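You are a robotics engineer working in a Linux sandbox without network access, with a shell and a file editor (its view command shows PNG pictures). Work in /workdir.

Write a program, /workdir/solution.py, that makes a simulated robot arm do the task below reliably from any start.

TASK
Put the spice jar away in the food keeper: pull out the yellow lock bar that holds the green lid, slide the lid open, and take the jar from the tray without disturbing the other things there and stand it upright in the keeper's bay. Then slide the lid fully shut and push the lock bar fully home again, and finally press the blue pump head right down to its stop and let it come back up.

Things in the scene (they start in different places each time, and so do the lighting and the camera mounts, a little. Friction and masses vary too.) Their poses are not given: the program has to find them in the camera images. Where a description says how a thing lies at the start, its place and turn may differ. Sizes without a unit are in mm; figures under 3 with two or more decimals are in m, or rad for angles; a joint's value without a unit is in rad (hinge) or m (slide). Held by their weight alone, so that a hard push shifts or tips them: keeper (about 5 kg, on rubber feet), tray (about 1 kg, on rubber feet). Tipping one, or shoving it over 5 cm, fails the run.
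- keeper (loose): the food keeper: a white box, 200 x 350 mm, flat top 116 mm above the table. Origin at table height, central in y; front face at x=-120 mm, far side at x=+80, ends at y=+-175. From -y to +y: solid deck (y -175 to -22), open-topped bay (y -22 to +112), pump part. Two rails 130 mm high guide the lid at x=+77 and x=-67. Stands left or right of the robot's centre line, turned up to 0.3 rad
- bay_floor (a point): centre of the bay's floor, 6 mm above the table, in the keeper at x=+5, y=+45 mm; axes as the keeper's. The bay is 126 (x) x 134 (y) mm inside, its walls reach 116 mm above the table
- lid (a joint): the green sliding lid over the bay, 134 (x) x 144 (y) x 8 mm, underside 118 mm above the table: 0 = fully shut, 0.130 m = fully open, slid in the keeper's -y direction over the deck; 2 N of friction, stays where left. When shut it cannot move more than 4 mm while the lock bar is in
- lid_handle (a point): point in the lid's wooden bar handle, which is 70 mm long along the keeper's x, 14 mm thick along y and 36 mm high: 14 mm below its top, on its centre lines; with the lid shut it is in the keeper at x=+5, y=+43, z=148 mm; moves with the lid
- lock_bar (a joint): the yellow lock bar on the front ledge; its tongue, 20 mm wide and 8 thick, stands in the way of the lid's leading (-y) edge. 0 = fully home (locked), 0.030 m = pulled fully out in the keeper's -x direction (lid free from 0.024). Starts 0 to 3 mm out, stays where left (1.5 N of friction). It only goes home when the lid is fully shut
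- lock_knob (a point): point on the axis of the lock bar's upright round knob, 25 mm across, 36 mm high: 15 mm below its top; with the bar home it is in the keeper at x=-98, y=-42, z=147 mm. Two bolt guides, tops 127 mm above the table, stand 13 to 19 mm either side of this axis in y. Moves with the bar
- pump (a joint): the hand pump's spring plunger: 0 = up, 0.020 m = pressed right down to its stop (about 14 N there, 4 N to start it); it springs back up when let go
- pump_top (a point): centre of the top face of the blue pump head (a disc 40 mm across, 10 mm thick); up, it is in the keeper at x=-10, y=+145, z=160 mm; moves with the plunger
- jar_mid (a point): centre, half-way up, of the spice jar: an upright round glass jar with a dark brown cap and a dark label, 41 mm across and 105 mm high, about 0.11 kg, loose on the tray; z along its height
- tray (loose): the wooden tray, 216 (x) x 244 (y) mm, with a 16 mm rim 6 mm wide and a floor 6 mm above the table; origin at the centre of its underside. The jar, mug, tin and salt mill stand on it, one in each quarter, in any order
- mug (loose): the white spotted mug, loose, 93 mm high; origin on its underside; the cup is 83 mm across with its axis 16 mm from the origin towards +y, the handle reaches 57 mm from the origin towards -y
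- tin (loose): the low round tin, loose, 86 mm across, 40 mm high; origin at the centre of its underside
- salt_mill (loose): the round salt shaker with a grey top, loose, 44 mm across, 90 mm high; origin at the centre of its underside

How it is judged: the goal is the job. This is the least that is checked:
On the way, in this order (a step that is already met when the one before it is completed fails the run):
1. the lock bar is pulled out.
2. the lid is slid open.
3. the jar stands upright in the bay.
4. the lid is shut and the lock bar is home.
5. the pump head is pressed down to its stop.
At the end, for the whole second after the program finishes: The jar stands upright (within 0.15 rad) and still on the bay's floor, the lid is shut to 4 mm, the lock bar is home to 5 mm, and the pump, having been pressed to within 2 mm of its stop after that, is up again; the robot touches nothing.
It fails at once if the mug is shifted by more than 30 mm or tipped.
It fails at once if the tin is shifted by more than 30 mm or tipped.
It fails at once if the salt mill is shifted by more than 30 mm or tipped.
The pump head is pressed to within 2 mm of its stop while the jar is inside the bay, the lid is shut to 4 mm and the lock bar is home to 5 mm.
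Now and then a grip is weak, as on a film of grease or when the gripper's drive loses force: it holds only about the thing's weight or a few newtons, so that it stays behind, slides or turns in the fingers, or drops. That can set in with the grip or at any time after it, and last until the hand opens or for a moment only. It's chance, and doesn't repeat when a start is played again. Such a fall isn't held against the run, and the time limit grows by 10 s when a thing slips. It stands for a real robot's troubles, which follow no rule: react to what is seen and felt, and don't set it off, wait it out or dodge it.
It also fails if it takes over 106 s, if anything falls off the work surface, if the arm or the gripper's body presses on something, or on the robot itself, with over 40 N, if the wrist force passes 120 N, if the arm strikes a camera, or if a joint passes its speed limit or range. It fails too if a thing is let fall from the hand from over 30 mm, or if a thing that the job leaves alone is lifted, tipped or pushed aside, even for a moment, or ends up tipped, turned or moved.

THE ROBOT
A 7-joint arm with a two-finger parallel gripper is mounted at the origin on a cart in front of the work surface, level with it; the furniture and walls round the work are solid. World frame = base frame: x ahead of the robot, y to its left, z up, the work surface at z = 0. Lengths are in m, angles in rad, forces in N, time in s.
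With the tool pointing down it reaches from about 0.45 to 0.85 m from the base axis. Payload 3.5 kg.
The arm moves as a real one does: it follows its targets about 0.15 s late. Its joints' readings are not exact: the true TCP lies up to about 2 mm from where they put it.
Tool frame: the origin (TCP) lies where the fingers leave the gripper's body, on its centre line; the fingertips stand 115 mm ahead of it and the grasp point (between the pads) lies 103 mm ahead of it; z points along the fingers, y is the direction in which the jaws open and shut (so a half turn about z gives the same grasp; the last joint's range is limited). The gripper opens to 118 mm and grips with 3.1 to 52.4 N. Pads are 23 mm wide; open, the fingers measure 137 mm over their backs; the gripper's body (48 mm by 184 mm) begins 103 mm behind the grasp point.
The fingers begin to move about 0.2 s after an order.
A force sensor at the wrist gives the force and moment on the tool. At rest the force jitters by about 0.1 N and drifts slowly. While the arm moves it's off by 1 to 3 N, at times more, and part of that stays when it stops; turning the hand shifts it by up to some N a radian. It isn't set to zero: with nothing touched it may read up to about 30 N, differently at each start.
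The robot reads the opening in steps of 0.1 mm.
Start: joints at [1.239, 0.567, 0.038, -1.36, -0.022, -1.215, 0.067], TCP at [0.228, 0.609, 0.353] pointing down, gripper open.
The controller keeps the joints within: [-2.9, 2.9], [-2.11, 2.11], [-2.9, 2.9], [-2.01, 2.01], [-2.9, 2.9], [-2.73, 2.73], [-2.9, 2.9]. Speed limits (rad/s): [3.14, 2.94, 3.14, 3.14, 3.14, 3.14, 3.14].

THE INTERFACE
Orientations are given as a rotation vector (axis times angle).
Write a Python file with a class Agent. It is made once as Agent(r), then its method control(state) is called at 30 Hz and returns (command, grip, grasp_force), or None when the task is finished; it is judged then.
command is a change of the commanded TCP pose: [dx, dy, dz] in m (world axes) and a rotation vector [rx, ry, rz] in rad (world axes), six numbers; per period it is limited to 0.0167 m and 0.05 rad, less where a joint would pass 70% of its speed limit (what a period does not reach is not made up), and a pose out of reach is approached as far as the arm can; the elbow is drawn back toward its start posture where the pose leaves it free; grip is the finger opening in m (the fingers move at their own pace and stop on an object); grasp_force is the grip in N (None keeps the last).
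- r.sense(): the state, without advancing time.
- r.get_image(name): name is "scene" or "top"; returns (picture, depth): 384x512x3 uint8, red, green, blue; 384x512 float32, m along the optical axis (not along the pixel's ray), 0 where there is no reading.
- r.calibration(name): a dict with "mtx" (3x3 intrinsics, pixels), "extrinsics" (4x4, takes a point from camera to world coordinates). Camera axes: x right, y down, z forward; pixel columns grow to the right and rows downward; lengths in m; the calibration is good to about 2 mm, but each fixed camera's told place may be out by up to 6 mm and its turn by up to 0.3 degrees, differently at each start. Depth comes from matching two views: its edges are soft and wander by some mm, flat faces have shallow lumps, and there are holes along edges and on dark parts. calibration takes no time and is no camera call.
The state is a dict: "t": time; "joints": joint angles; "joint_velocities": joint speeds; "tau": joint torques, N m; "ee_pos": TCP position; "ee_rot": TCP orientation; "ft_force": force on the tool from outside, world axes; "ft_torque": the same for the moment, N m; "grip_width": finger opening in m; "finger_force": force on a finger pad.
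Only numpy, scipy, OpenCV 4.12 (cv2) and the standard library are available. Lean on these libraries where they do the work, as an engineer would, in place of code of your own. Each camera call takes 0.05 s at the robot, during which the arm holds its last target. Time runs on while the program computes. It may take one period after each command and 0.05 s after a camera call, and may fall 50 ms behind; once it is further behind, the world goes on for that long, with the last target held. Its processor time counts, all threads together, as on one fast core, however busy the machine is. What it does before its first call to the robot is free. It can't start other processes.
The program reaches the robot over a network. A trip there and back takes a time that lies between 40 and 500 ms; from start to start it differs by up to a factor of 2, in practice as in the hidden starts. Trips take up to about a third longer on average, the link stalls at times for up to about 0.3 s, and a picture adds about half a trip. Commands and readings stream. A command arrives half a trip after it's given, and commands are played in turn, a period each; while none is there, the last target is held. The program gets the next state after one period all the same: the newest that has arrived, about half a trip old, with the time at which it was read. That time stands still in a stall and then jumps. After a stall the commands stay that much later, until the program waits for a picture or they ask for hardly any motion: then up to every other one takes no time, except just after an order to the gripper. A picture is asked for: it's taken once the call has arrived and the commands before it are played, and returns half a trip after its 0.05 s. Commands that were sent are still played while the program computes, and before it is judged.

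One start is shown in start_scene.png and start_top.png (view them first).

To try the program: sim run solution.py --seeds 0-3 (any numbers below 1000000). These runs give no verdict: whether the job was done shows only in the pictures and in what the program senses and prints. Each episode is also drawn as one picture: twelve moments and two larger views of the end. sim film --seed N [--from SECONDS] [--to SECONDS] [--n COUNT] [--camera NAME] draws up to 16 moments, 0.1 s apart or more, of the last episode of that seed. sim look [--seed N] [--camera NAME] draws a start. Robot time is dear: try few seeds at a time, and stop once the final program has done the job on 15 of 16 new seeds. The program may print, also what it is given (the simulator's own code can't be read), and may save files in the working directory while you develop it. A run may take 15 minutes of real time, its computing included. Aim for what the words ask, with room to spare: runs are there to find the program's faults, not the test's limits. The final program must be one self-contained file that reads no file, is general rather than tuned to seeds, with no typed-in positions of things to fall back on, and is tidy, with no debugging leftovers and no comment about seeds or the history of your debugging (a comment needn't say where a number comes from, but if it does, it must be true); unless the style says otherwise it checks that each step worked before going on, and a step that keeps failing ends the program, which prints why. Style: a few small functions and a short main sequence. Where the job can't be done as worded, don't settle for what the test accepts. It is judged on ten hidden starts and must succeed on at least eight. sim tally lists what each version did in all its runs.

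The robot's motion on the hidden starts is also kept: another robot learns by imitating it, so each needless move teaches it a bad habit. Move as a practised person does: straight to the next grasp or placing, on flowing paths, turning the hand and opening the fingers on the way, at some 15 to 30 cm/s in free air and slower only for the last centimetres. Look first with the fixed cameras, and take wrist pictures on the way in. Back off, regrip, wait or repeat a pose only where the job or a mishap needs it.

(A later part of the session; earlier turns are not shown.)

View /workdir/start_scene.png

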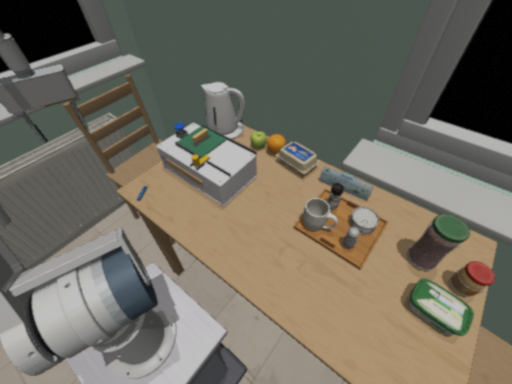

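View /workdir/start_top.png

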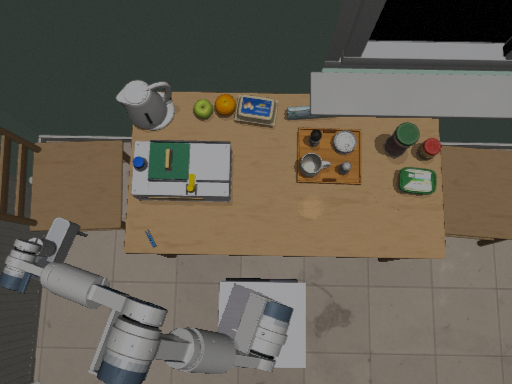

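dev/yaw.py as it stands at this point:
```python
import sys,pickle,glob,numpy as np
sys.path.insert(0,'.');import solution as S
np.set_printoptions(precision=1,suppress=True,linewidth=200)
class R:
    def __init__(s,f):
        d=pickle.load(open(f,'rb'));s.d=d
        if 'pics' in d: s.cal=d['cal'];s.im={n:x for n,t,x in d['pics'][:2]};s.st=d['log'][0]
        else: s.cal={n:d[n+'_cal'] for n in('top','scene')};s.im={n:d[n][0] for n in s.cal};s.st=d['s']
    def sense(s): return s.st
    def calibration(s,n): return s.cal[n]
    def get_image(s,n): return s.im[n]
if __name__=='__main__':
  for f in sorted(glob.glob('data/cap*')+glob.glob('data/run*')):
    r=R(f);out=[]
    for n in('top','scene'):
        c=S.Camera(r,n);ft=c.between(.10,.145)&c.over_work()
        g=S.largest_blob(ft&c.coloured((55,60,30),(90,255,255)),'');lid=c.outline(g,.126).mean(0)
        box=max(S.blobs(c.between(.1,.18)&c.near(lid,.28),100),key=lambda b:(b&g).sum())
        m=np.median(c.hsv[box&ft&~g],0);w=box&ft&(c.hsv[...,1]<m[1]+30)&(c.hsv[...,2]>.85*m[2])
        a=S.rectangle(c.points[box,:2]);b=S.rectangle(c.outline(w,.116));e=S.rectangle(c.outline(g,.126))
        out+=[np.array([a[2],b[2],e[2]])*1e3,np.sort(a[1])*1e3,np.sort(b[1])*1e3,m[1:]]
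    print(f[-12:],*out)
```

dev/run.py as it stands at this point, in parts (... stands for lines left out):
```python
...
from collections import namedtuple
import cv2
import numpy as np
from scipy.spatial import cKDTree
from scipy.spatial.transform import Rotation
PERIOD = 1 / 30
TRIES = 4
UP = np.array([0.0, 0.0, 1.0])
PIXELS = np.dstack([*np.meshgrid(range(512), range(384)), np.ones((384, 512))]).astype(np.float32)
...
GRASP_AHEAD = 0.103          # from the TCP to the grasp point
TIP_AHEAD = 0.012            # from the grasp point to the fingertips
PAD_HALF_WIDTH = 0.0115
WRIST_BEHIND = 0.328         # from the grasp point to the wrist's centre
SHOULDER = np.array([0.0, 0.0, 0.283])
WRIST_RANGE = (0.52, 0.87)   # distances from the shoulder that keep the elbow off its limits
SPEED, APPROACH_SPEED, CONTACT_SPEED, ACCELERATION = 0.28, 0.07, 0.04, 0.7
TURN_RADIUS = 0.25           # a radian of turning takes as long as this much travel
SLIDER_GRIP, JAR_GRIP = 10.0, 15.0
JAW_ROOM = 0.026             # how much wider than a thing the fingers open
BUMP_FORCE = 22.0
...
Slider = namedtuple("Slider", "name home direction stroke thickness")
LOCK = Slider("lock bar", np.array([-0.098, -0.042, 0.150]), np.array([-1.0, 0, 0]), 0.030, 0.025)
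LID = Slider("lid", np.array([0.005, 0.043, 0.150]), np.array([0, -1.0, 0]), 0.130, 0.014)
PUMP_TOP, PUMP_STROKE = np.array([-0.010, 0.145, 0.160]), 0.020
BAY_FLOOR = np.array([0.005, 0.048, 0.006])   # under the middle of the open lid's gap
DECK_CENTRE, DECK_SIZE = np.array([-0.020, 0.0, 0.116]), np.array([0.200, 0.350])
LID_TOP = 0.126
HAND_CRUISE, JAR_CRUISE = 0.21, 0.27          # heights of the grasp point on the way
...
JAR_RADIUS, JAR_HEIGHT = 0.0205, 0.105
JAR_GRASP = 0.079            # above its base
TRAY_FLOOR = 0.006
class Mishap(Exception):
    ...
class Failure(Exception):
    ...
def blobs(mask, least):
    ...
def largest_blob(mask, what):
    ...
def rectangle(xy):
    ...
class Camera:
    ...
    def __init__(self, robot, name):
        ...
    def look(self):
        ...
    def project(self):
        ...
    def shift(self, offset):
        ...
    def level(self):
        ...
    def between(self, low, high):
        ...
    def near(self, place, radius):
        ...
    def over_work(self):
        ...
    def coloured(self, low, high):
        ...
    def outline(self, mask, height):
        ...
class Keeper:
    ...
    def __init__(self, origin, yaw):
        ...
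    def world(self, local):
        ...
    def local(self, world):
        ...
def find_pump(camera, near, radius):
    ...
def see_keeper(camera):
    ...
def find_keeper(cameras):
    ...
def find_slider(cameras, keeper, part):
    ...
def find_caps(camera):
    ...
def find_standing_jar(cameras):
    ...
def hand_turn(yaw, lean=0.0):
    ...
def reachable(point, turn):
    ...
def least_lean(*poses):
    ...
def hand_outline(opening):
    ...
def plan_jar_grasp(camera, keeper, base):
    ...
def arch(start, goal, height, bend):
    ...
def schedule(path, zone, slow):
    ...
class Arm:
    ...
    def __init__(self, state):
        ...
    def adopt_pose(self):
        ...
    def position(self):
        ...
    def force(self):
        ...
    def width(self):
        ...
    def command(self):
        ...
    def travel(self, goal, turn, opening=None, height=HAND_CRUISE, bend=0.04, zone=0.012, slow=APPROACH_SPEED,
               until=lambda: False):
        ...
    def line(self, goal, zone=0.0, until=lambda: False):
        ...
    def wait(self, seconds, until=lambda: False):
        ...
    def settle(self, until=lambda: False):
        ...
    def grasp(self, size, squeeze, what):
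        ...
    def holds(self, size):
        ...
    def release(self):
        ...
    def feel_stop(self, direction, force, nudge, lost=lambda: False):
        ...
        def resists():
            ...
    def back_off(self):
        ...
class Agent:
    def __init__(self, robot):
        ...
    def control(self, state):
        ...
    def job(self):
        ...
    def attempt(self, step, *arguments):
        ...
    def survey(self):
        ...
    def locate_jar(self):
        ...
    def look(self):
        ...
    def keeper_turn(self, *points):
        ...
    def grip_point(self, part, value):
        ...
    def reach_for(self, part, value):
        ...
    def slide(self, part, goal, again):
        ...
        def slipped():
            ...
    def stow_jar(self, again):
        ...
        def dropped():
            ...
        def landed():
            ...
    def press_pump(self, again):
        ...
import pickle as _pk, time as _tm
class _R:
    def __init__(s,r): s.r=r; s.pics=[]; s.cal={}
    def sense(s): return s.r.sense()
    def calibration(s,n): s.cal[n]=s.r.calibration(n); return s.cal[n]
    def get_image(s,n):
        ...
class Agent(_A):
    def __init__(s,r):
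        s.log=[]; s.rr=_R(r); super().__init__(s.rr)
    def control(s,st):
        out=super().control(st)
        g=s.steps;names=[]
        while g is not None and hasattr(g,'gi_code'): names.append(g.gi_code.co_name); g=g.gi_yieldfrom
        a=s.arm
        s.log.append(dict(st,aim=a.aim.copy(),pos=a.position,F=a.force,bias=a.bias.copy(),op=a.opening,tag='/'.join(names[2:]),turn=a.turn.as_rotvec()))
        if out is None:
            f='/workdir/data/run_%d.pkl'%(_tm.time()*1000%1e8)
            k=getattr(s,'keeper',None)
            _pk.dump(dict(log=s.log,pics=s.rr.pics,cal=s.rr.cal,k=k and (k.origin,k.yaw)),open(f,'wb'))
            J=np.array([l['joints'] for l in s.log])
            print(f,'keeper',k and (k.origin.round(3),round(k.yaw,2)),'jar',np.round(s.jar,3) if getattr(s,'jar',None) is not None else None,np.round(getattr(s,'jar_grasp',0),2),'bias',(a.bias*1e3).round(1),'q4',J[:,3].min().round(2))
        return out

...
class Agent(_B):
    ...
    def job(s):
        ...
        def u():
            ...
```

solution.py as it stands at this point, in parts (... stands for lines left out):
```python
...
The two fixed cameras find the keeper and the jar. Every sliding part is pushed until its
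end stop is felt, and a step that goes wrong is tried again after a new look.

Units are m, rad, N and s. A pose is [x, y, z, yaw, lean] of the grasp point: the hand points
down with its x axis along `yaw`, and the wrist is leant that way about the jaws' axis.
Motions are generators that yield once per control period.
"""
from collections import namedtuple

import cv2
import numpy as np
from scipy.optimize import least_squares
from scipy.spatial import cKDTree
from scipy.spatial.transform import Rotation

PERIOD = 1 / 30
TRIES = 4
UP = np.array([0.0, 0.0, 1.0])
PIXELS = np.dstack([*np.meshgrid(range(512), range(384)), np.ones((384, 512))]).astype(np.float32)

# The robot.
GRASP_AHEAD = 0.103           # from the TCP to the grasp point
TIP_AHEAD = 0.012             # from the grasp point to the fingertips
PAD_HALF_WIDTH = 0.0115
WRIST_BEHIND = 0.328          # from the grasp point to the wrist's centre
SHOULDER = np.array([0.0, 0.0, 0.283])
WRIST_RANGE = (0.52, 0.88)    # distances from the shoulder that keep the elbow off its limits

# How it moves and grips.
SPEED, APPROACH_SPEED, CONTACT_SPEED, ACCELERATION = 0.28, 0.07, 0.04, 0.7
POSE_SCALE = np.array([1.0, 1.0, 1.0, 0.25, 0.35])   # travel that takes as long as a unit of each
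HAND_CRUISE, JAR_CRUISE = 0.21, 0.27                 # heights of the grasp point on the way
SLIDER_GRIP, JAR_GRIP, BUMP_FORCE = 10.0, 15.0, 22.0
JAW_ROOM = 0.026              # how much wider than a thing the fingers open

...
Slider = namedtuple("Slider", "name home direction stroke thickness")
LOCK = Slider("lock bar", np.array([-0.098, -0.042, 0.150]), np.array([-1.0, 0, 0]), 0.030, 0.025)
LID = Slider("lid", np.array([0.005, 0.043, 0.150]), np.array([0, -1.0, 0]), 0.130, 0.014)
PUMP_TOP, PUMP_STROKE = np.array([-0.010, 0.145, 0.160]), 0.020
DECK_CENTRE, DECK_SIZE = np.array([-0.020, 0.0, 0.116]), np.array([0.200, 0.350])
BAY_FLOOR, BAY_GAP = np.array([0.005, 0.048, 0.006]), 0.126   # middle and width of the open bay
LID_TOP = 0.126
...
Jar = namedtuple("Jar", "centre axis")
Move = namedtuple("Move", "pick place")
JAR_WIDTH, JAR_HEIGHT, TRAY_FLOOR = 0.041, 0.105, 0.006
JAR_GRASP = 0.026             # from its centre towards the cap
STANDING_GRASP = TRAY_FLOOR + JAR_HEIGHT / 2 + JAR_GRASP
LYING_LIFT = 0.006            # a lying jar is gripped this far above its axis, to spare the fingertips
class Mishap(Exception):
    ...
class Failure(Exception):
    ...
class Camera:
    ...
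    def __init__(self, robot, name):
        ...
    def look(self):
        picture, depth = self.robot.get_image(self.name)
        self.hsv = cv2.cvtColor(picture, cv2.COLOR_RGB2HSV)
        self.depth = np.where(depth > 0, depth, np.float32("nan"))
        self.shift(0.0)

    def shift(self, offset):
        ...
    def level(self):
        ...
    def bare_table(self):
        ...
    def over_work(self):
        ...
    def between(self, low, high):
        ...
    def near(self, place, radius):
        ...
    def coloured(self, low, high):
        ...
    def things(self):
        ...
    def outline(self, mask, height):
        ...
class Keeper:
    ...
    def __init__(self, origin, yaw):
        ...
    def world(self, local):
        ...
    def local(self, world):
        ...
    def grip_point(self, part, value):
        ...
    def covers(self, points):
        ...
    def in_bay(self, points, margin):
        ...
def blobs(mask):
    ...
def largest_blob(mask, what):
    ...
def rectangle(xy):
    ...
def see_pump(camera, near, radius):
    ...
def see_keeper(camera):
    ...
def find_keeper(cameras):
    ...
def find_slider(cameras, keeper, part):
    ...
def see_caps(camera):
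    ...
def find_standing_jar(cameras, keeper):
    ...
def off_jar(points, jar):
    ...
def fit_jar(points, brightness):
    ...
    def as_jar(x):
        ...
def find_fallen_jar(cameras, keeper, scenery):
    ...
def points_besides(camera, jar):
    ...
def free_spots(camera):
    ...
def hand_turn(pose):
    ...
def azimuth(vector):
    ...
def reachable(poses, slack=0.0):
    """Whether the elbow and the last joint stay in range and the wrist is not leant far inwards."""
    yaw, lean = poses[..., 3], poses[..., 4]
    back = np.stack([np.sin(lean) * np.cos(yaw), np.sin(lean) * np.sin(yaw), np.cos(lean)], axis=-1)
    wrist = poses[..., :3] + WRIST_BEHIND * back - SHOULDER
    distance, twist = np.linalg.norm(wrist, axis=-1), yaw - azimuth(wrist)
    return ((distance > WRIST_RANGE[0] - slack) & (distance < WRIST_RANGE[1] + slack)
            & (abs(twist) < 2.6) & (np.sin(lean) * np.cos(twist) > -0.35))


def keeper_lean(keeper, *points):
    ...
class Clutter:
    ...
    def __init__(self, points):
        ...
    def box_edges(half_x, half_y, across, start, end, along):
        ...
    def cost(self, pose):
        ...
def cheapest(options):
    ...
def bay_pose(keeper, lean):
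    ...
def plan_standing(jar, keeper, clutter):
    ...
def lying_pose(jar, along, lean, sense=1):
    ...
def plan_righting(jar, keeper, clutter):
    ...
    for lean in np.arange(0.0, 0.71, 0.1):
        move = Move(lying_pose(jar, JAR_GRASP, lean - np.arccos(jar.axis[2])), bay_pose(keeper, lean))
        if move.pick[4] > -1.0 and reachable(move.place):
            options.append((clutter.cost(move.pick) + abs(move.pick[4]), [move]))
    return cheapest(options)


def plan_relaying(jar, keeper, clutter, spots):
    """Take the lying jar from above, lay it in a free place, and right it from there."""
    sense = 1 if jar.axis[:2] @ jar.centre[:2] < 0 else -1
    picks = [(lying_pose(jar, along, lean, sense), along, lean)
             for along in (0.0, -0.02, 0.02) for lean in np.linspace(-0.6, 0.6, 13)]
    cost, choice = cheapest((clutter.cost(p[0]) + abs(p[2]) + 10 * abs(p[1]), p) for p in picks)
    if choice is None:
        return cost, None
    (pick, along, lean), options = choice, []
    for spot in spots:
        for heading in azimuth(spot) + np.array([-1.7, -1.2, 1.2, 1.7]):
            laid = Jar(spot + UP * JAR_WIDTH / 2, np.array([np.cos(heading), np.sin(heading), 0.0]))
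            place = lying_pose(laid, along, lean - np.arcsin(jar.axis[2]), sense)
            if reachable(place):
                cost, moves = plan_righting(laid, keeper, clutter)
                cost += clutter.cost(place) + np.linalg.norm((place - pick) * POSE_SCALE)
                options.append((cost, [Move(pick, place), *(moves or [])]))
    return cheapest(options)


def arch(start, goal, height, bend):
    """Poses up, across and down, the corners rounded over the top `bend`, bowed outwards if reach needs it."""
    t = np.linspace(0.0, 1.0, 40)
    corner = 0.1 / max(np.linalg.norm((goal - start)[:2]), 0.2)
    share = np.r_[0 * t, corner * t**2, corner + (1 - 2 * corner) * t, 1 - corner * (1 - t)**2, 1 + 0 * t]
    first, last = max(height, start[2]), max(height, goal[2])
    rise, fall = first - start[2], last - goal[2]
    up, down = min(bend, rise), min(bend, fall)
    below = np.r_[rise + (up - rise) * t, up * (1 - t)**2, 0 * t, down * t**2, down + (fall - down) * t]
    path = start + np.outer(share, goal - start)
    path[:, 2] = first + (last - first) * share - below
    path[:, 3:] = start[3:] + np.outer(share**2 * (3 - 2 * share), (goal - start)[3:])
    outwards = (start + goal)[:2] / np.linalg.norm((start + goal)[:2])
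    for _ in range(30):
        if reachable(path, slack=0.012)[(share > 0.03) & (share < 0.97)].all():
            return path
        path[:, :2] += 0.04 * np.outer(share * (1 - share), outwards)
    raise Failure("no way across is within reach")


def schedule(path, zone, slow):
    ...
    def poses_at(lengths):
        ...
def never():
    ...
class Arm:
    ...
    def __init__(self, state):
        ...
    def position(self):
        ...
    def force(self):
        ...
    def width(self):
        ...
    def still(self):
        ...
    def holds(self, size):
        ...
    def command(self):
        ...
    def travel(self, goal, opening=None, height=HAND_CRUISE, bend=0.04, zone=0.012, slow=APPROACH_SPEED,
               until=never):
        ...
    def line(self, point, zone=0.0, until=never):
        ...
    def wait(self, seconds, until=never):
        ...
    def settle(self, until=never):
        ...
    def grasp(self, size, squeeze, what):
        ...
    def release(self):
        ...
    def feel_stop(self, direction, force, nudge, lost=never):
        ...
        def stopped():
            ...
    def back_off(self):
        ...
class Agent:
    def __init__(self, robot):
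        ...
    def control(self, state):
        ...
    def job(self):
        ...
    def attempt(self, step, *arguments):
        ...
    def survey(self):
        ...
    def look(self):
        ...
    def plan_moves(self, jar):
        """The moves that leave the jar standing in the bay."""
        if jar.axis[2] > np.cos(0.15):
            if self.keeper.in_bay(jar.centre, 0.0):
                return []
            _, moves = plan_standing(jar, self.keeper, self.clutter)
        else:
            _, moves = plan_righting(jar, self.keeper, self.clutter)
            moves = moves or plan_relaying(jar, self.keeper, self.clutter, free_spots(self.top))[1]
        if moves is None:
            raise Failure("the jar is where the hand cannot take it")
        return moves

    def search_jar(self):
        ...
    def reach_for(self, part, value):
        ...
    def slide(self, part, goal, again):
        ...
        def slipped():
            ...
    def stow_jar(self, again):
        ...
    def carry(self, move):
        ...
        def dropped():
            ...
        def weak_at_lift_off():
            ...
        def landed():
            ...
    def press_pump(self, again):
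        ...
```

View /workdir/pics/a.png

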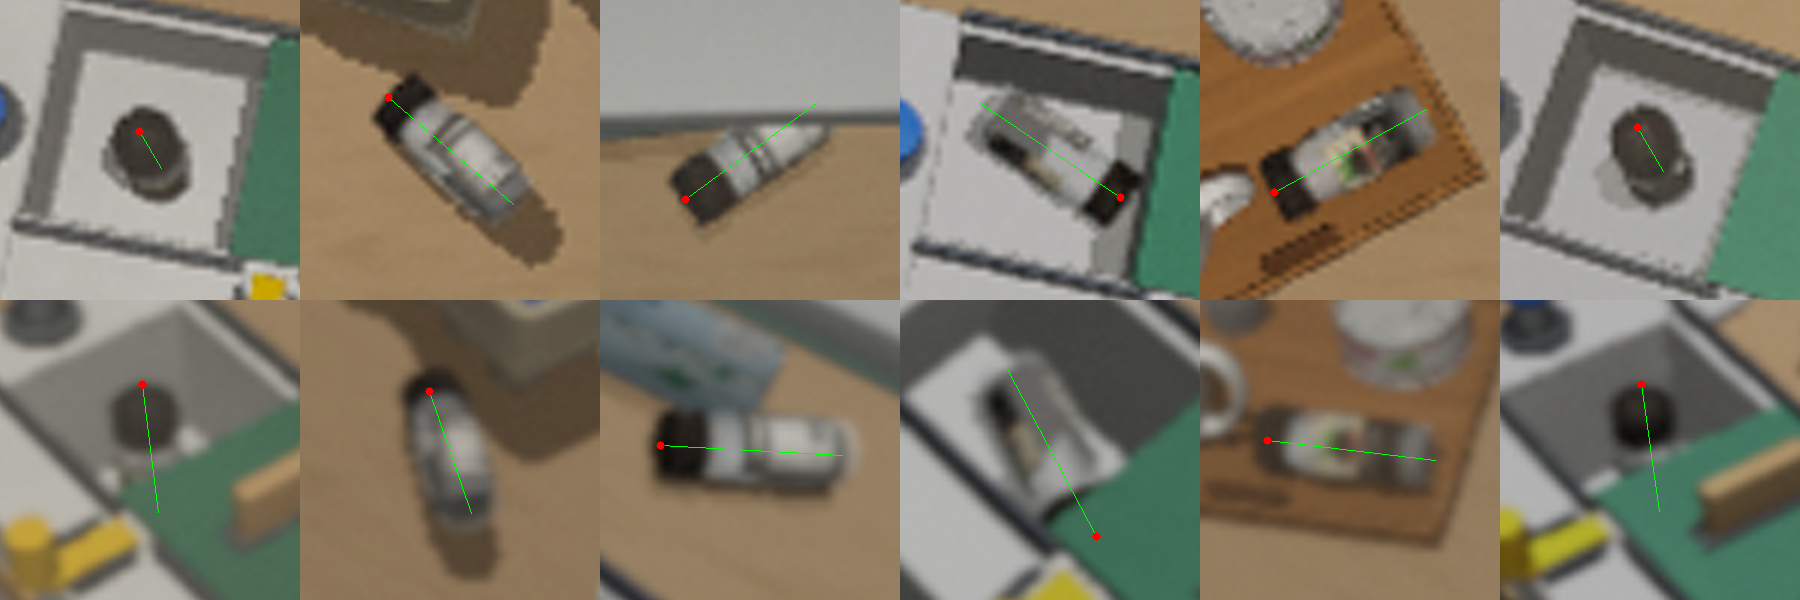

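```bash
cd /workdir; sed -i 's|        self.depth = np.where(depth > 0, depth, np.float32("nan"))|        self.depth = cv2.medianBlur(depth, 3)\n        self.depth[self.depth <= 0] = np.nan|' solution.py
cat > dev/ik.py <<'E'
import sys,glob,numpy as np
sys.path[:0]=['.','dev'];import solution as S
from yaw import R
from scipy.spatial.transform import Rotation as Ro
np.set_printoptions(precision=2,suppress=True)
q0=np.array([1.239, 0.567, 0.038, -1.36, -0.022, -1.215, 0.067]);lim=np.array([2.9,2.11,2.9,2.01,2.9,2.73,2.9])
AX=np.array([[0,0,1],[0,1,0],[0,0,1],[0,-1,0],[0,0,1],[0,-1,0],[0,0,1.]]);OFF=np.array([[0,.0827,.283],[0,0,.5144],[0,-.0691,0],[0,0,.3946],[0,-.0459,0],[0,0,.2249],[0,0,0]])
def rot(a,t):
    K=np.cross(np.eye(3),a);return np.eye(3)+np.sin(t)*K+(1-np.cos(t))*K@K
def fk(q):
    M=np.eye(3);p=np.zeros(3);ps=[];ax=[]
    for i in range(7):
        ps.append(p);ax.append(M@AX[i]);M=M@rot(AX[i],q[i]);p=p+M@OFF[i]
    ax=np.array(ax);return p,M@np.diag([-1,-1,1.]),np.vstack([np.cross(ax,p-np.array(ps)).T,ax.T]),ps
def follow(q,poses,gain=.02):
    Q=[];err=0
    for P in poses:
        T=S.hand_turn(P);t=P[:3]-T.apply(S.UP)*.103
        for k in range(2):
            p,M,J,_=fk(q);e=np.r_[t-p,(T*Ro.from_matrix(M).inv()).as_rotvec()];Ji=J.T@np.linalg.inv(J@J.T+1e-4*np.eye(6))
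            q=np.clip(q+Ji@e+(np.eye(7)-Ji@J)@(q0-q)*gain/2,-lim,lim)
        Q.append(q);err=max(err,np.linalg.norm(fk(q)[0]-t))
    return np.array(Q),err
def run(start,moves,gain):
    q=q0;a=start;out=[]
    for m in moves:
        for g,h,b in((m.pick,.22,.04),(m.place,.27,.07)):
            Q,e=follow(q,[p for p,_ in S.schedule(S.arch(a,g,h,b),.012,.07)],gain);q=Q[-1];a=g;out.append((Q,e))
    Q=np.vstack([o[0] for o in out]);return (lim-abs(Q).max(0)),abs(np.diff(Q,axis=0)).max()*30,max(o[1] for o in out)*1e3,len(Q)/30
if __name__=='__main__':
  for f in sorted(glob.glob('drops/*')):
    r=R(f);a=S.Agent(r);a.survey();r.im={n:x for n,t,x in r.d['pics'][-2:]};a.look()
    jar=S.find_fallen_jar(a.cameras,a.keeper,a.scenery);a.clutter=c=S.Clutter(S.points_besides(a.top,jar))
    if '8823' in f:
        for al in(0,-.02,.02):
          for lean in(-.2,-.1,0,.1,.2):
            P=S.lying_pose(jar,al,lean);H=P[:3]+S.hand_turn(P).apply(c.hand);d=c.tree.query(H)[0];print(al,lean,S.reachable(P),round(d[:48].min()*1e3,1),round(d[48:].min()*1e3,1),a.keeper.local(H[48+d[48:].argmin()])*1e3)
    try: mv=a.plan_moves(jar)
    except S.Failure as e: print(e);continue
    if mv: print(f,mv,*[run(a.aside,mv,g) for g in(.005,.05)],sep='\n  ')
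E
python3 dev/ik.py
```

```text
drops/run_18859034.pkl
  [Move(pick=array([ 0.53,  0.21,  0.11, -2.15,  0.02]), place=array([ 0.53,  0.21,  0.08, -0.22,  0.2 ]))]
  (array([1.66, 1.28, 2.08, 0.4 , 2.23, 1.36, 0.76]), np.float64(1.0376415994680332), np.float64(0.000876826627119173), 8.033333333333333)
  (array([1.66, 1.26, 2.05, 0.41, 2.2 , 1.36, 0.78]), np.float64(1.02290160844557), np.float64(0.00867449171299898), 8.033333333333333)
Traceback (most recent call last):
  File "/workdir/dev/ik.py", line 40, in <module>
    if mv: print(f,mv,*[run(a.aside,mv,g) for g in(.005,.05)],sep='\n  ')
                        ~~~^^^^^^^^^^^^^^
  File "/workdir/dev/ik.py", line 28, in run
    Q,e=follow(q,[p for p,_ in S.schedule(S.arch(a,g,h,b),.012,.07)],gain);q=Q[-1];a=g;out.append((Q,e))
                                          ~~~~~~^^^^^^^^^
  File "/workdir/solution.py", line 414, in arch
    raise Failure("no way across is within reach")
solution.Failure: no way across is within reach
```

```bash
cd /workdir; python3 - <<'E'
s=open('solution.py').read()
def rep(a,b):
    global s
    assert s.count(a)==1,a
    s=s.replace(a,b)
rep("if jar.axis[2] > np.cos(0.15):","if jar.axis[2] > np.cos(0.3):   # so little tilt is noise: the jar would rock back upright")
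rep('''    path[:, 3:] = start[3:] + np.outer(share**2 * (3 - 2 * share), (goal - start)[3:])
''','''    turned = share**2 * (3 - 2 * share)
    leant = turned**2 if abs(goal[4]) > abs(start[4]) else 1 - (1 - turned)**2   # lean late, straighten early
    path[:, 3:] = start[3:] + np.c_[turned, leant] * (goal - start)[3:]
''')
rep("(np.sin(lean) * np.cos(twist) > -0.35))","(np.sin(lean) * np.cos(twist) > -0.3 - slack / 0.1))")
a=s.index("def plan_relaying");b=s.index("def arch")
s=s[:a]+'''def plan_relaying(jar, keeper, clutter, spots, sense):
    """Take the lying jar from above, lay it in a free place, and right it from there."""
    picks = [(lying_pose(jar, along, lean, sense), along, lean)
             for along in (0.0, -0.02, 0.02) for lean in np.linspace(-0.6, 0.6, 13)]
    pick_cost, choice = cheapest((clutter.cost(p[0]) + abs(p[2]) + 10 * abs(p[1]), p) for p in picks)
    if choice is None:
        return np.inf, None
    (pick, along, lean), options = choice, []
    for spot in spots:
        for heading in azimuth(spot) + np.array([-1.7, -1.2, 1.2, 1.7]):
            laid = Jar(spot + UP * JAR_WIDTH / 2, np.array([np.cos(heading), np.sin(heading), 0.0]))
            place = lying_pose(laid, along, lean - np.arcsin(jar.axis[2]), sense)
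            cost, moves = plan_righting(laid, keeper, clutter) if reachable(place) else (np.inf, None)
            if moves:
                way = np.linalg.norm(np.diff([pick, place, *moves[0]], axis=0) * POSE_SCALE, axis=1).sum()
                options.append((pick_cost + clutter.cost(place) + cost + way, [Move(pick, place), *moves]))
    return cheapest(options)


'''+s[b:]
rep('''            moves = moves or plan_relaying(jar, self.keeper, self.clutter, free_spots(self.top))[1]
''','''            if moves is None:
                _, moves = cheapest(plan_relaying(jar, self.keeper, self.clutter, free_spots(self.top), sense)
                                    for sense in (1, -1))
''')
open('solution.py','w').write(s)
E
python3 dev/ik.py
cat > dev/mc.py <<'E'
import sys,glob,numpy as np,time
sys.path[:0]=['.','dev'];import solution as S
from yaw import R
from ik import run
rng=np.random.default_rng(0)
for f in sorted(glob.glob('data/cap*')+glob.glob('drops/*')):
    a=S.Agent(R(f));a.survey();sp=S.free_spots(a.top);sp=sp[(np.hypot(*sp[:,:2].T)>.38)&(np.hypot(*sp[:,:2].T)<.75)]
    for k in range(4):
        h=rng.uniform(-np.pi,np.pi);jar=S.Jar(sp[rng.integers(len(sp))]+[0,0,.0205],np.array([np.cos(h),np.sin(h),0]))
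        try: mv=a.plan_moves(jar);m,v,e,T=run(a.aside,mv,.02);print(jar.centre[:2],round(h,1),len(mv),m,round(v,2),round(e,1),round(T,1))
        except S.Failure as e: print(jar.centre[:2],round(h,1),e)
E
python3 dev/mc.py
```

```text
drops/run_18860587.pkl
  [Move(pick=array([ 0.65, -0.02,  0.02, -2.28,  0.  ]), place=array([ 0.61,  0.07,  0.03, -1.83,  0.03])), Move(pick=array([ 0.61,  0.09,  0.03, -1.83, -0.87]), place=array([ 0.47,  0.34,  0.08, -0.29,  0.7 ]))]
  (array([1.66, 0.7 , 2.01, 0.37, 2.21, 0.92, 0.77]), np.float64(0.7819906300802071), np.float64(0.0010690952218140011), 16.3)
  (array([1.66, 0.71, 2.04, 0.37, 2.23, 0.92, 0.76]), np.float64(0.7828917758446563), np.float64(0.009598525062273362), 16.3)
the jar is where the hand cannot take it
0 -0.2 True 2.0 1.3 [ 77.76 -29.32 127.09]
0 -0.1 True 1.0 6.2 [ 81.49 -20.24 131.  ]
0 0 True 1.7 9.3 [ 85.35 -10.84 133.91]
0 0.1 True 1.4 8.6 [-59.62  59.96 135.79]
0 0.2 True 0.1 8.6 [-55.61  69.71 136.62]
-0.02 -0.2 True 0.9 5.2 [-63.57  50.35 127.05]
-0.02 -0.1 True 0.7 6.8 [-59.83  59.44 130.96]
-0.02 0 True 1.1 5.9 [-55.97  68.84 133.87]
-0.02 0.1 True 1.2 10.3 [-12.6  113.9  130.96]
-0.02 0.2 True 1.0 0.9 [ -8.87 122.98 127.05]
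0.02 -0.2 True 1.2 1.7 [ 48.89 -39.08 127.13]
0.02 -0.1 True 1.7 3.6 [ 52.62 -30.   131.04]
0.02 0 True 1.1 6.5 [ 77.76 -29.34 133.95]
0.02 0.1 True 0.7 9.4 [ 81.71 -19.71 135.83]
0.02 0.2 True 0.8 11.2 [ 82.31  42.29 127.13]
the jar is where the hand cannot take it
drops/run_18908374.pkl
  [Move(pick=array([ 0.46,  0.2 ,  0.03, -1.05,  0.3 ]), place=array([ 0.54,  0.1 ,  0.03, -1.27,  0.29])), Move(pick=array([ 0.53,  0.12,  0.03, -1.27, -0.87]), place=array([ 0.47, -0.22,  0.08,  0.22,  0.7 ]))]
  (array([1.66, 0.74, 1.79, 0.21, 2.15, 0.89, 1.08]), np.float64(1.0734541326491809), np.float64(0.0009207519316170347), 15.1)
  (array([1.65, 0.68, 1.72, 0.21, 2.15, 0.89, 1.18]), np.float64(1.0088018315088687), np.float64(0.00917568240665729), 15.1)
[ 0.39 -0.5 ] 0.9 1 [1.66 0.66 1.76 0.16 2.52 0.71 1.22] 0.77 0.0 12.2
[0.56 0.4 ] -2.9 2 [1.54 0.73 2.01 0.59 2.55 0.68 1.  ] 1.01 0.0 14.4
[0.65 0.13] -3.0 2 [1.66 0.72 1.84 0.46 2.3  0.68 1.08] 0.91 0.0 15.2
[ 0.33 -0.2 ] 2.6 2 [1.66 1.01 2.34 0.08 1.94 0.75 0.17] 1.26 0.0 16.5
[ 0.32 -0.54] 0.7 1 [1.66 0.66 1.75 0.15 2.54 0.95 1.18] 0.85 0.0 12.8
[ 0.35 -0.36] 0.3 2 [1.66 0.67 1.79 0.19 2.11 0.93 1.16] 0.85 0.0 18.3
[ 0.53 -0.43] 2.7 2 [1.65 1.15 2.39 0.11 2.05 1.01 0.48] 1.08 0.0 16.4
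[ 0.35 -0.6 ] -3.1 1 [1.57 1.13 2.35 0.16 1.59 1.01 0.48] 0.86 0.0 11.5
[ 0.38 -0.54] 2.2 2 [1.66 0.67 1.68 0.11 2.2  0.78 1.21] 1.03 0.0 18.4
[ 0.64 -0.04] 1.4 2 [1.66 0.67 1.68 0.3  2.2  0.78 1.21] 0.67 0.0 17.7
[ 0.5  -0.42] -2.0 2 [1.66 1.04 2.55 0.08 2.1  0.74 0.56] 1.27 0.0 16.5
[ 0.33 -0.23] 0.3 no way across is within reach
[ 0.39 -0.4 ] -1.3 2 [1.66 1.01 2.1  0.14 2.2  0.7  0.33] 1.65 0.0 19.1
[ 0.38 -0.25] -3.0 2 [1.66 1.01 2.41 0.09 1.95 0.69 0.21] 1.54 0.0 16.2
[0.6  0.43] -2.4 2 [1.56 0.73 2.07 0.64 2.46 0.71 0.98] 1.03 0.0 13.9
[ 0.36 -0.23] 0.9 the jar is where the hand cannot take it
[0.42 0.39] 0.7 2 [1.57 0.68 2.03 0.27 2.49 0.82 0.74] 1.23 0.0 16.1
[0.61 0.43] 3.1 2 [1.44 0.74 1.9  0.39 2.5  0.82 1.02] 0.93 0.0 14.7
[0.61 0.43] 3.0 2 [1.44 0.74 1.9  0.39 2.5  0.82 1.02] 0.91 0.0 14.7
[ 0.47 -0.03] 0.9 1 [1.44 0.73 1.85 0.15 2.44 0.82 0.75] 1.11 0.0 10.4
[ 0.36 -0.44] 1.2 2 [1.66 0.67 1.67 0.15 2.18 0.76 1.22] 0.86 0.0 17.9
[ 0.46 -0.31] -2.3 1 [1.66 1.01 2.5  0.13 1.92 0.73 0.32] 1.48 0.0 10.8
[ 0.33 -0.47] 1.4 2 [1.66 0.67 1.67 0.15 2.18 0.76 1.22] 1.04 0.0 18.0
[ 0.42 -0.51] -1.2 2 [1.66 1.02 2.21 0.12 2.25 0.72 0.45] 1.56 0.0 19.8
[ 0.36 -0.5 ] -0.1 2 [1.66 0.67 1.75 0.16 2.09 0.82 1.04] 1.05 0.0 19.4
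[ 0.32 -0.56] 2.7 2 [1.49 1.09 2.36 0.11 1.98 0.8  0.36] 1.42 0.0 17.7
[ 0.37 -0.11] -0.9 2 [1.66 1.09 2.31 0.11 2.09 0.78 0.3 ] 1.62 0.0 17.9
[ 0.39 -0.47] -1.1 2 [1.66 1.09 2.13 0.11 2.07 0.76 0.42] 1.95 0.0 19.6
[ 0.58 -0.03] 0.6 2 [1.66 0.71 1.97 0.31 2.1  0.92 0.79] 0.9 0.0 16.5
[ 0.64 -0.06] -0.7 2 [1.66 1.11 2.47 0.11 2.38 0.79 0.47] 1.4 0.0 15.6
[0.64 0.16] 2.5 2 [1.66 0.7  1.85 0.47 2.36 0.9  1.1 ] 0.63 0.0 15.2
[0.63 0.28] 0.8 2 [1.66 0.69 1.93 0.44 2.31 0.92 0.79] 1.14 0.0 16.3
[0.48 0.43] -2.6 2 [1.05 0.74 1.71 0.16 2.41 0.84 1.07] 1.2 0.0 14.3
[0.36 0.33] 1.8 1 [1.19 0.78 1.88 0.2  2.46 0.85 0.69] 1.25 0.0 9.4
[ 0.37 -0.55] -1.6 2 [1.53 0.91 2.53 0.09 2.44 0.85 0.42] 1.04 0.0 16.3
[0.36 0.22] -2.8 2 [1.17 0.74 1.68 0.17 2.11 0.83 1.08] 1.2 0.0 15.1
[0.4  0.17] -1.0 1 [1.66 1.02 2.55 0.08 2.19 0.77 0.27] 1.74 0.0 9.0
[0.58 0.33] -0.3 2 [1.66 0.98 2.22 0.33 2.56 0.74 0.73] 1.09 0.0 15.2
[0.37 0.29] 1.9 1 [1.16 0.78 1.82 0.21 2.46 0.76 0.78] 1.18 0.0 9.3
[0.52 0.39] -2.8 2 [1.22 0.74 1.76 0.26 2.41 0.75 1.07] 1.08 0.0 14.4
[ 0.33 -0.58] -0.6 2 [1.49 1.04 2.17 0.12 2.24 1.03 0.46] 1.51 0.0 19.3
[0.67 0.1 ] -2.6 2 [1.66 1.13 2.48 0.41 2.25 0.97 0.69] 1.02 0.0 14.9
[ 0.39 -0.58] 0.5 2 [1.66 0.7  1.84 0.14 2.28 0.83 1.1 ] 0.96 0.0 19.4
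[ 0.67 -0.15] 1.1 1 [1.66 0.66 1.92 0.22 2.56 0.78 0.82] 1.03 0.0 10.9
[ 0.37 -0.47] -1.9 1 [1.61 0.96 2.58 0.12 2.23 0.73 0.42] 1.33 0.0 11.5
[ 0.35 -0.59] -0.8 2 [1.58 1.02 2.19 0.11 2.24 0.73 0.44] 1.54 0.0 20.3
[ 0.38 -0.03] -2.5 the jar is where the hand cannot take it
[0.34 0.35] 2.7 2 [1.06 0.76 1.82 0.18 2.28 0.76 1.01] 0.9 0.0 13.7
```

```bash
cd /workdir; python3 - <<'E'
s=open('solution.py').read()
def rep(a,b):
    global s
    assert s.count(a)==1,a
    s=s.replace(a,b)
rep('''    picks = [(lying_pose(jar, along, lean, sense), along, lean)
             for along in (0.0, -0.02, 0.02) for lean in np.linspace(-0.6, 0.6, 13)]
    pick_cost, choice = cheapest((clutter.cost(p[0]) + abs(p[2]) + 10 * abs(p[1]), p) for p in picks)
    if choice is None:
''','''    picks = []
    for along, aside, lean in product((0, -0.02, 0.02), (0, -0.007, 0.007), np.linspace(-0.6, 0.6, 13)):
        pick = lying_pose(jar, along, lean, sense)
        pick[:3] += aside * np.cross(UP, jar.axis)   # the closing fingers roll the jar to their middle
        picks.append((clutter.cost(pick) + abs(lean) + 10 * abs(along) + 40 * abs(aside), (pick, along, lean)))
    pick_cost, choice = cheapest(picks)
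    if choice is None:
''')
rep("from collections import namedtuple\n","from collections import namedtuple\nfrom itertools import product\n")
rep("& (abs(twist) < 2.6) &","& (azimuth(wrist) > RIGHTMOST)\n            & (abs(twist) < 2.6) &")
rep("off its limits\n","off its limits\nRIGHTMOST = -1.0              # the wrist's azimuth at which the forearm nears the scene camera\n")
rep('"""Whether the elbow and the last joint stay in range and the wrist is not leant far inwards."""','"""Whether the arm has room, its joints stay in range, and the wrist is not leant far inwards."""')
open('solution.py','w').write(s)
w=open('dev/wrap.txt').read()
w=w.replace("turn=a.turn.as_rotvec()","").replace("aim=a.aim.copy()","aim=a.aim[:3].copy(),pose=a.aim.copy()")
w=w.replace("'jar',np.round(s.jar,3) if getattr(s,'jar',None) is not None else None,np.round(getattr(s,'jar_grasp',0),2),","")
w=w.replace("    def control(s,st):","    def plan_moves(s,jar):\n        m=super().plan_moves(jar); print('plan',jar.centre.round(3),jar.axis.round(2),[np.round(x,2).tolist() for x in m]); return m\n    def control(s,st):")
open('dev/wrap.txt','w').write(w)
E
python3 dev/ik.py | grep -v True
cat > dev/drop.txt <<'E'

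_B=Agent
class Agent(_B):
    n=None
    def control(s,st):
        out=super().control(st);a=s.arm
        if out is None: return out
        if s.n is None and a.holds(JAR_WIDTH) and a.squeeze==JAR_GRIP and s.moves:
            m=s.moves[0];share={.455:.3,.513:.75,.478:.02}.get(round(s.keeper.origin[0],3),[.1,.25,.45,.65,.8][int(s.keeper.origin[0]*1e5)%5])
            if np.linalg.norm((a.aim-m.pick)[:2])>share*np.linalg.norm((m.place-m.pick)[:2]): s.n=10;print('staged drop',share)
        if s.n: s.n-=1;out=(out[0],.055,out[2])
        return out
E
cat solution.py dev/wrap.txt dev/drop.txt > dev/run.py; sim run dev/run.py --seeds 11,12,14 
```

```text
drops/run_18860587.pkl
  [Move(pick=array([ 0.65, -0.02,  0.02, -2.28,  0.  ]), place=array([ 0.61,  0.07,  0.03, -1.83,  0.03])), Move(pick=array([ 0.61,  0.09,  0.03, -1.83, -0.87]), place=array([ 0.47,  0.34,  0.08, -0.29,  0.7 ]))]
  (array([1.66, 0.7 , 2.01, 0.37, 2.21, 0.92, 0.77]), np.float64(0.7819906300802071), np.float64(0.0010690952218140011), 16.3)
  (array([1.66, 0.71, 2.04, 0.37, 2.23, 0.92, 0.76]), np.float64(0.7828917758446563), np.float64(0.009598525062273362), 16.3)
the jar is where the hand cannot take it
drops/run_18868823.pkl
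  [Move(pick=array([ 0.53, -0.24,  0.03,  0.98,  0.  ]), place=array([ 0.46,  0.27,  0.03,  2.01, -0.  ])), Move(pick=array([ 0.47,  0.27,  0.03,  2.01, -0.87]), place=array([ 0.53, -0.22,  0.08, -0.2 ,  0.7 ]))]
  (array([1.66, 1.02, 2.54, 0.09, 2.19, 0.76, 0.49]), np.float64(1.0997221460478657), np.float64(0.0020017718669107305), 17.466666666666665)
  (array([1.66, 1.03, 2.35, 0.08, 2.17, 0.76, 0.52]), np.float64(1.0564876211206253), np.float64(0.02237011854109027), 17.466666666666665)
drops/run_18908374.pkl
  [Move(pick=array([ 0.46,  0.2 ,  0.03, -1.05,  0.3 ]), place=array([ 0.54,  0.1 ,  0.03, -1.27,  0.29])), Move(pick=array([ 0.53,  0.12,  0.03, -1.27, -0.87]), place=array([ 0.47, -0.22,  0.08,  0.22,  0.7 ]))]
  (array([1.66, 0.74, 1.79, 0.21, 2.15, 0.89, 1.08]), np.float64(1.0734541326491809), np.float64(0.0009207519316170347), 15.1)
  (array([1.65, 0.68, 1.72, 0.21, 2.15, 0.89, 1.18]), np.float64(1.0088018315088687), np.float64(0.00917568240665729), 15.1)
seed 11: ran (62.43 s, 0.68 s of it while the program computed)
  peaks (forces smoothed over 0.04 s; joint_speed as a share of its limit): {'wrist_N': 29.64, 'joint_speed': 0.3}
  printed:
    plan [ 0.505 -0.337  0.058] [0. 0. 1.] [[[0.5, -0.34, 0.08, -0.29, 0.0], [0.47, 0.34, 0.08, -0.29, 0.0]]]
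    staged drop 0.8
    17.2 s: the jar slipped out of the fingers
    plan [0.49  0.34  0.027] [ 0.33  0.94 -0.01] [[[0.48, 0.34, 0.03, -1.9, 0.0], [0.61, 0.07, 0.03, -1.83, 0.01]], [[0.61, 0.09, 0.03, -1.83, -0.87], [0.47, 0.34, 0.08, -0.29, 0.7]]]
    28.4 s: the grip on the jar is weak
    Done.
    /workdir/data/run_19663400.pkl keeper (array([0.454, 0.298, 0.   ]), np.float64(-0.29)) bias [1.1 3.8 0. ] q4 -1.94
seed 12: ran (27.74 s, 0.4 s of it while the program computed)
  peaks (forces smoothed over 0.04 s; joint_speed as a share of its limit): {'wrist_N': 28.0, 'joint_speed': 0.21}
  printed:
    plan [0.544 0.053 0.058] [0. 0. 1.] [[[0.54, 0.05, 0.08, -0.2, 0.0], [0.53, -0.22, 0.08, -0.2, 0.0]]]
    staged drop 0.75
    19.4 s: the jar slipped out of the fingers
    Giving up: the jar is where the hand cannot take it
    /workdir/data/run_19614846.pkl keeper (array([ 0.513, -0.261,  0.   ]), np.float64(-0.2)) bias [0.3 1.4 0. ] q4 -1.94
seed 14: ran (40.72 s, 0.17 s of it while the program computed)
  peaks (forces smoothed over 0.04 s; joint_speed as a share of its limit): {'wrist_N': 28.96, 'joint_speed': 0.24}
  printed:
    plan [0.466 0.204 0.058] [0. 0. 1.] [[[0.47, 0.2, 0.08, 0.22, 0.0], [0.47, -0.22, 0.08, 0.22, 0.0]]]
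    staged drop 0.02
    19.0 s: the jar slipped out of the fingers
    plan [0.473 0.166 0.058] [0. 0. 1.] [[[0.47, 0.17, 0.08, 0.22, 0.04], [0.47, -0.22, 0.08, 0.22, 0.04]]]
    Done.
    /workdir/data/run_19629296.pkl keeper (array([ 0.478, -0.268,  0.   ]), np.float64(0.22)) bias [ 1.3 -5.8  0. ] q4 -1.94
seed 11 drawn, picture: /workdir/pics/film_25_11.png
seed 12 drawn, picture: /workdir/pics/film_25_12.png
seed 14 drawn, picture: /workdir/pics/film_25_14.png
3 run
```

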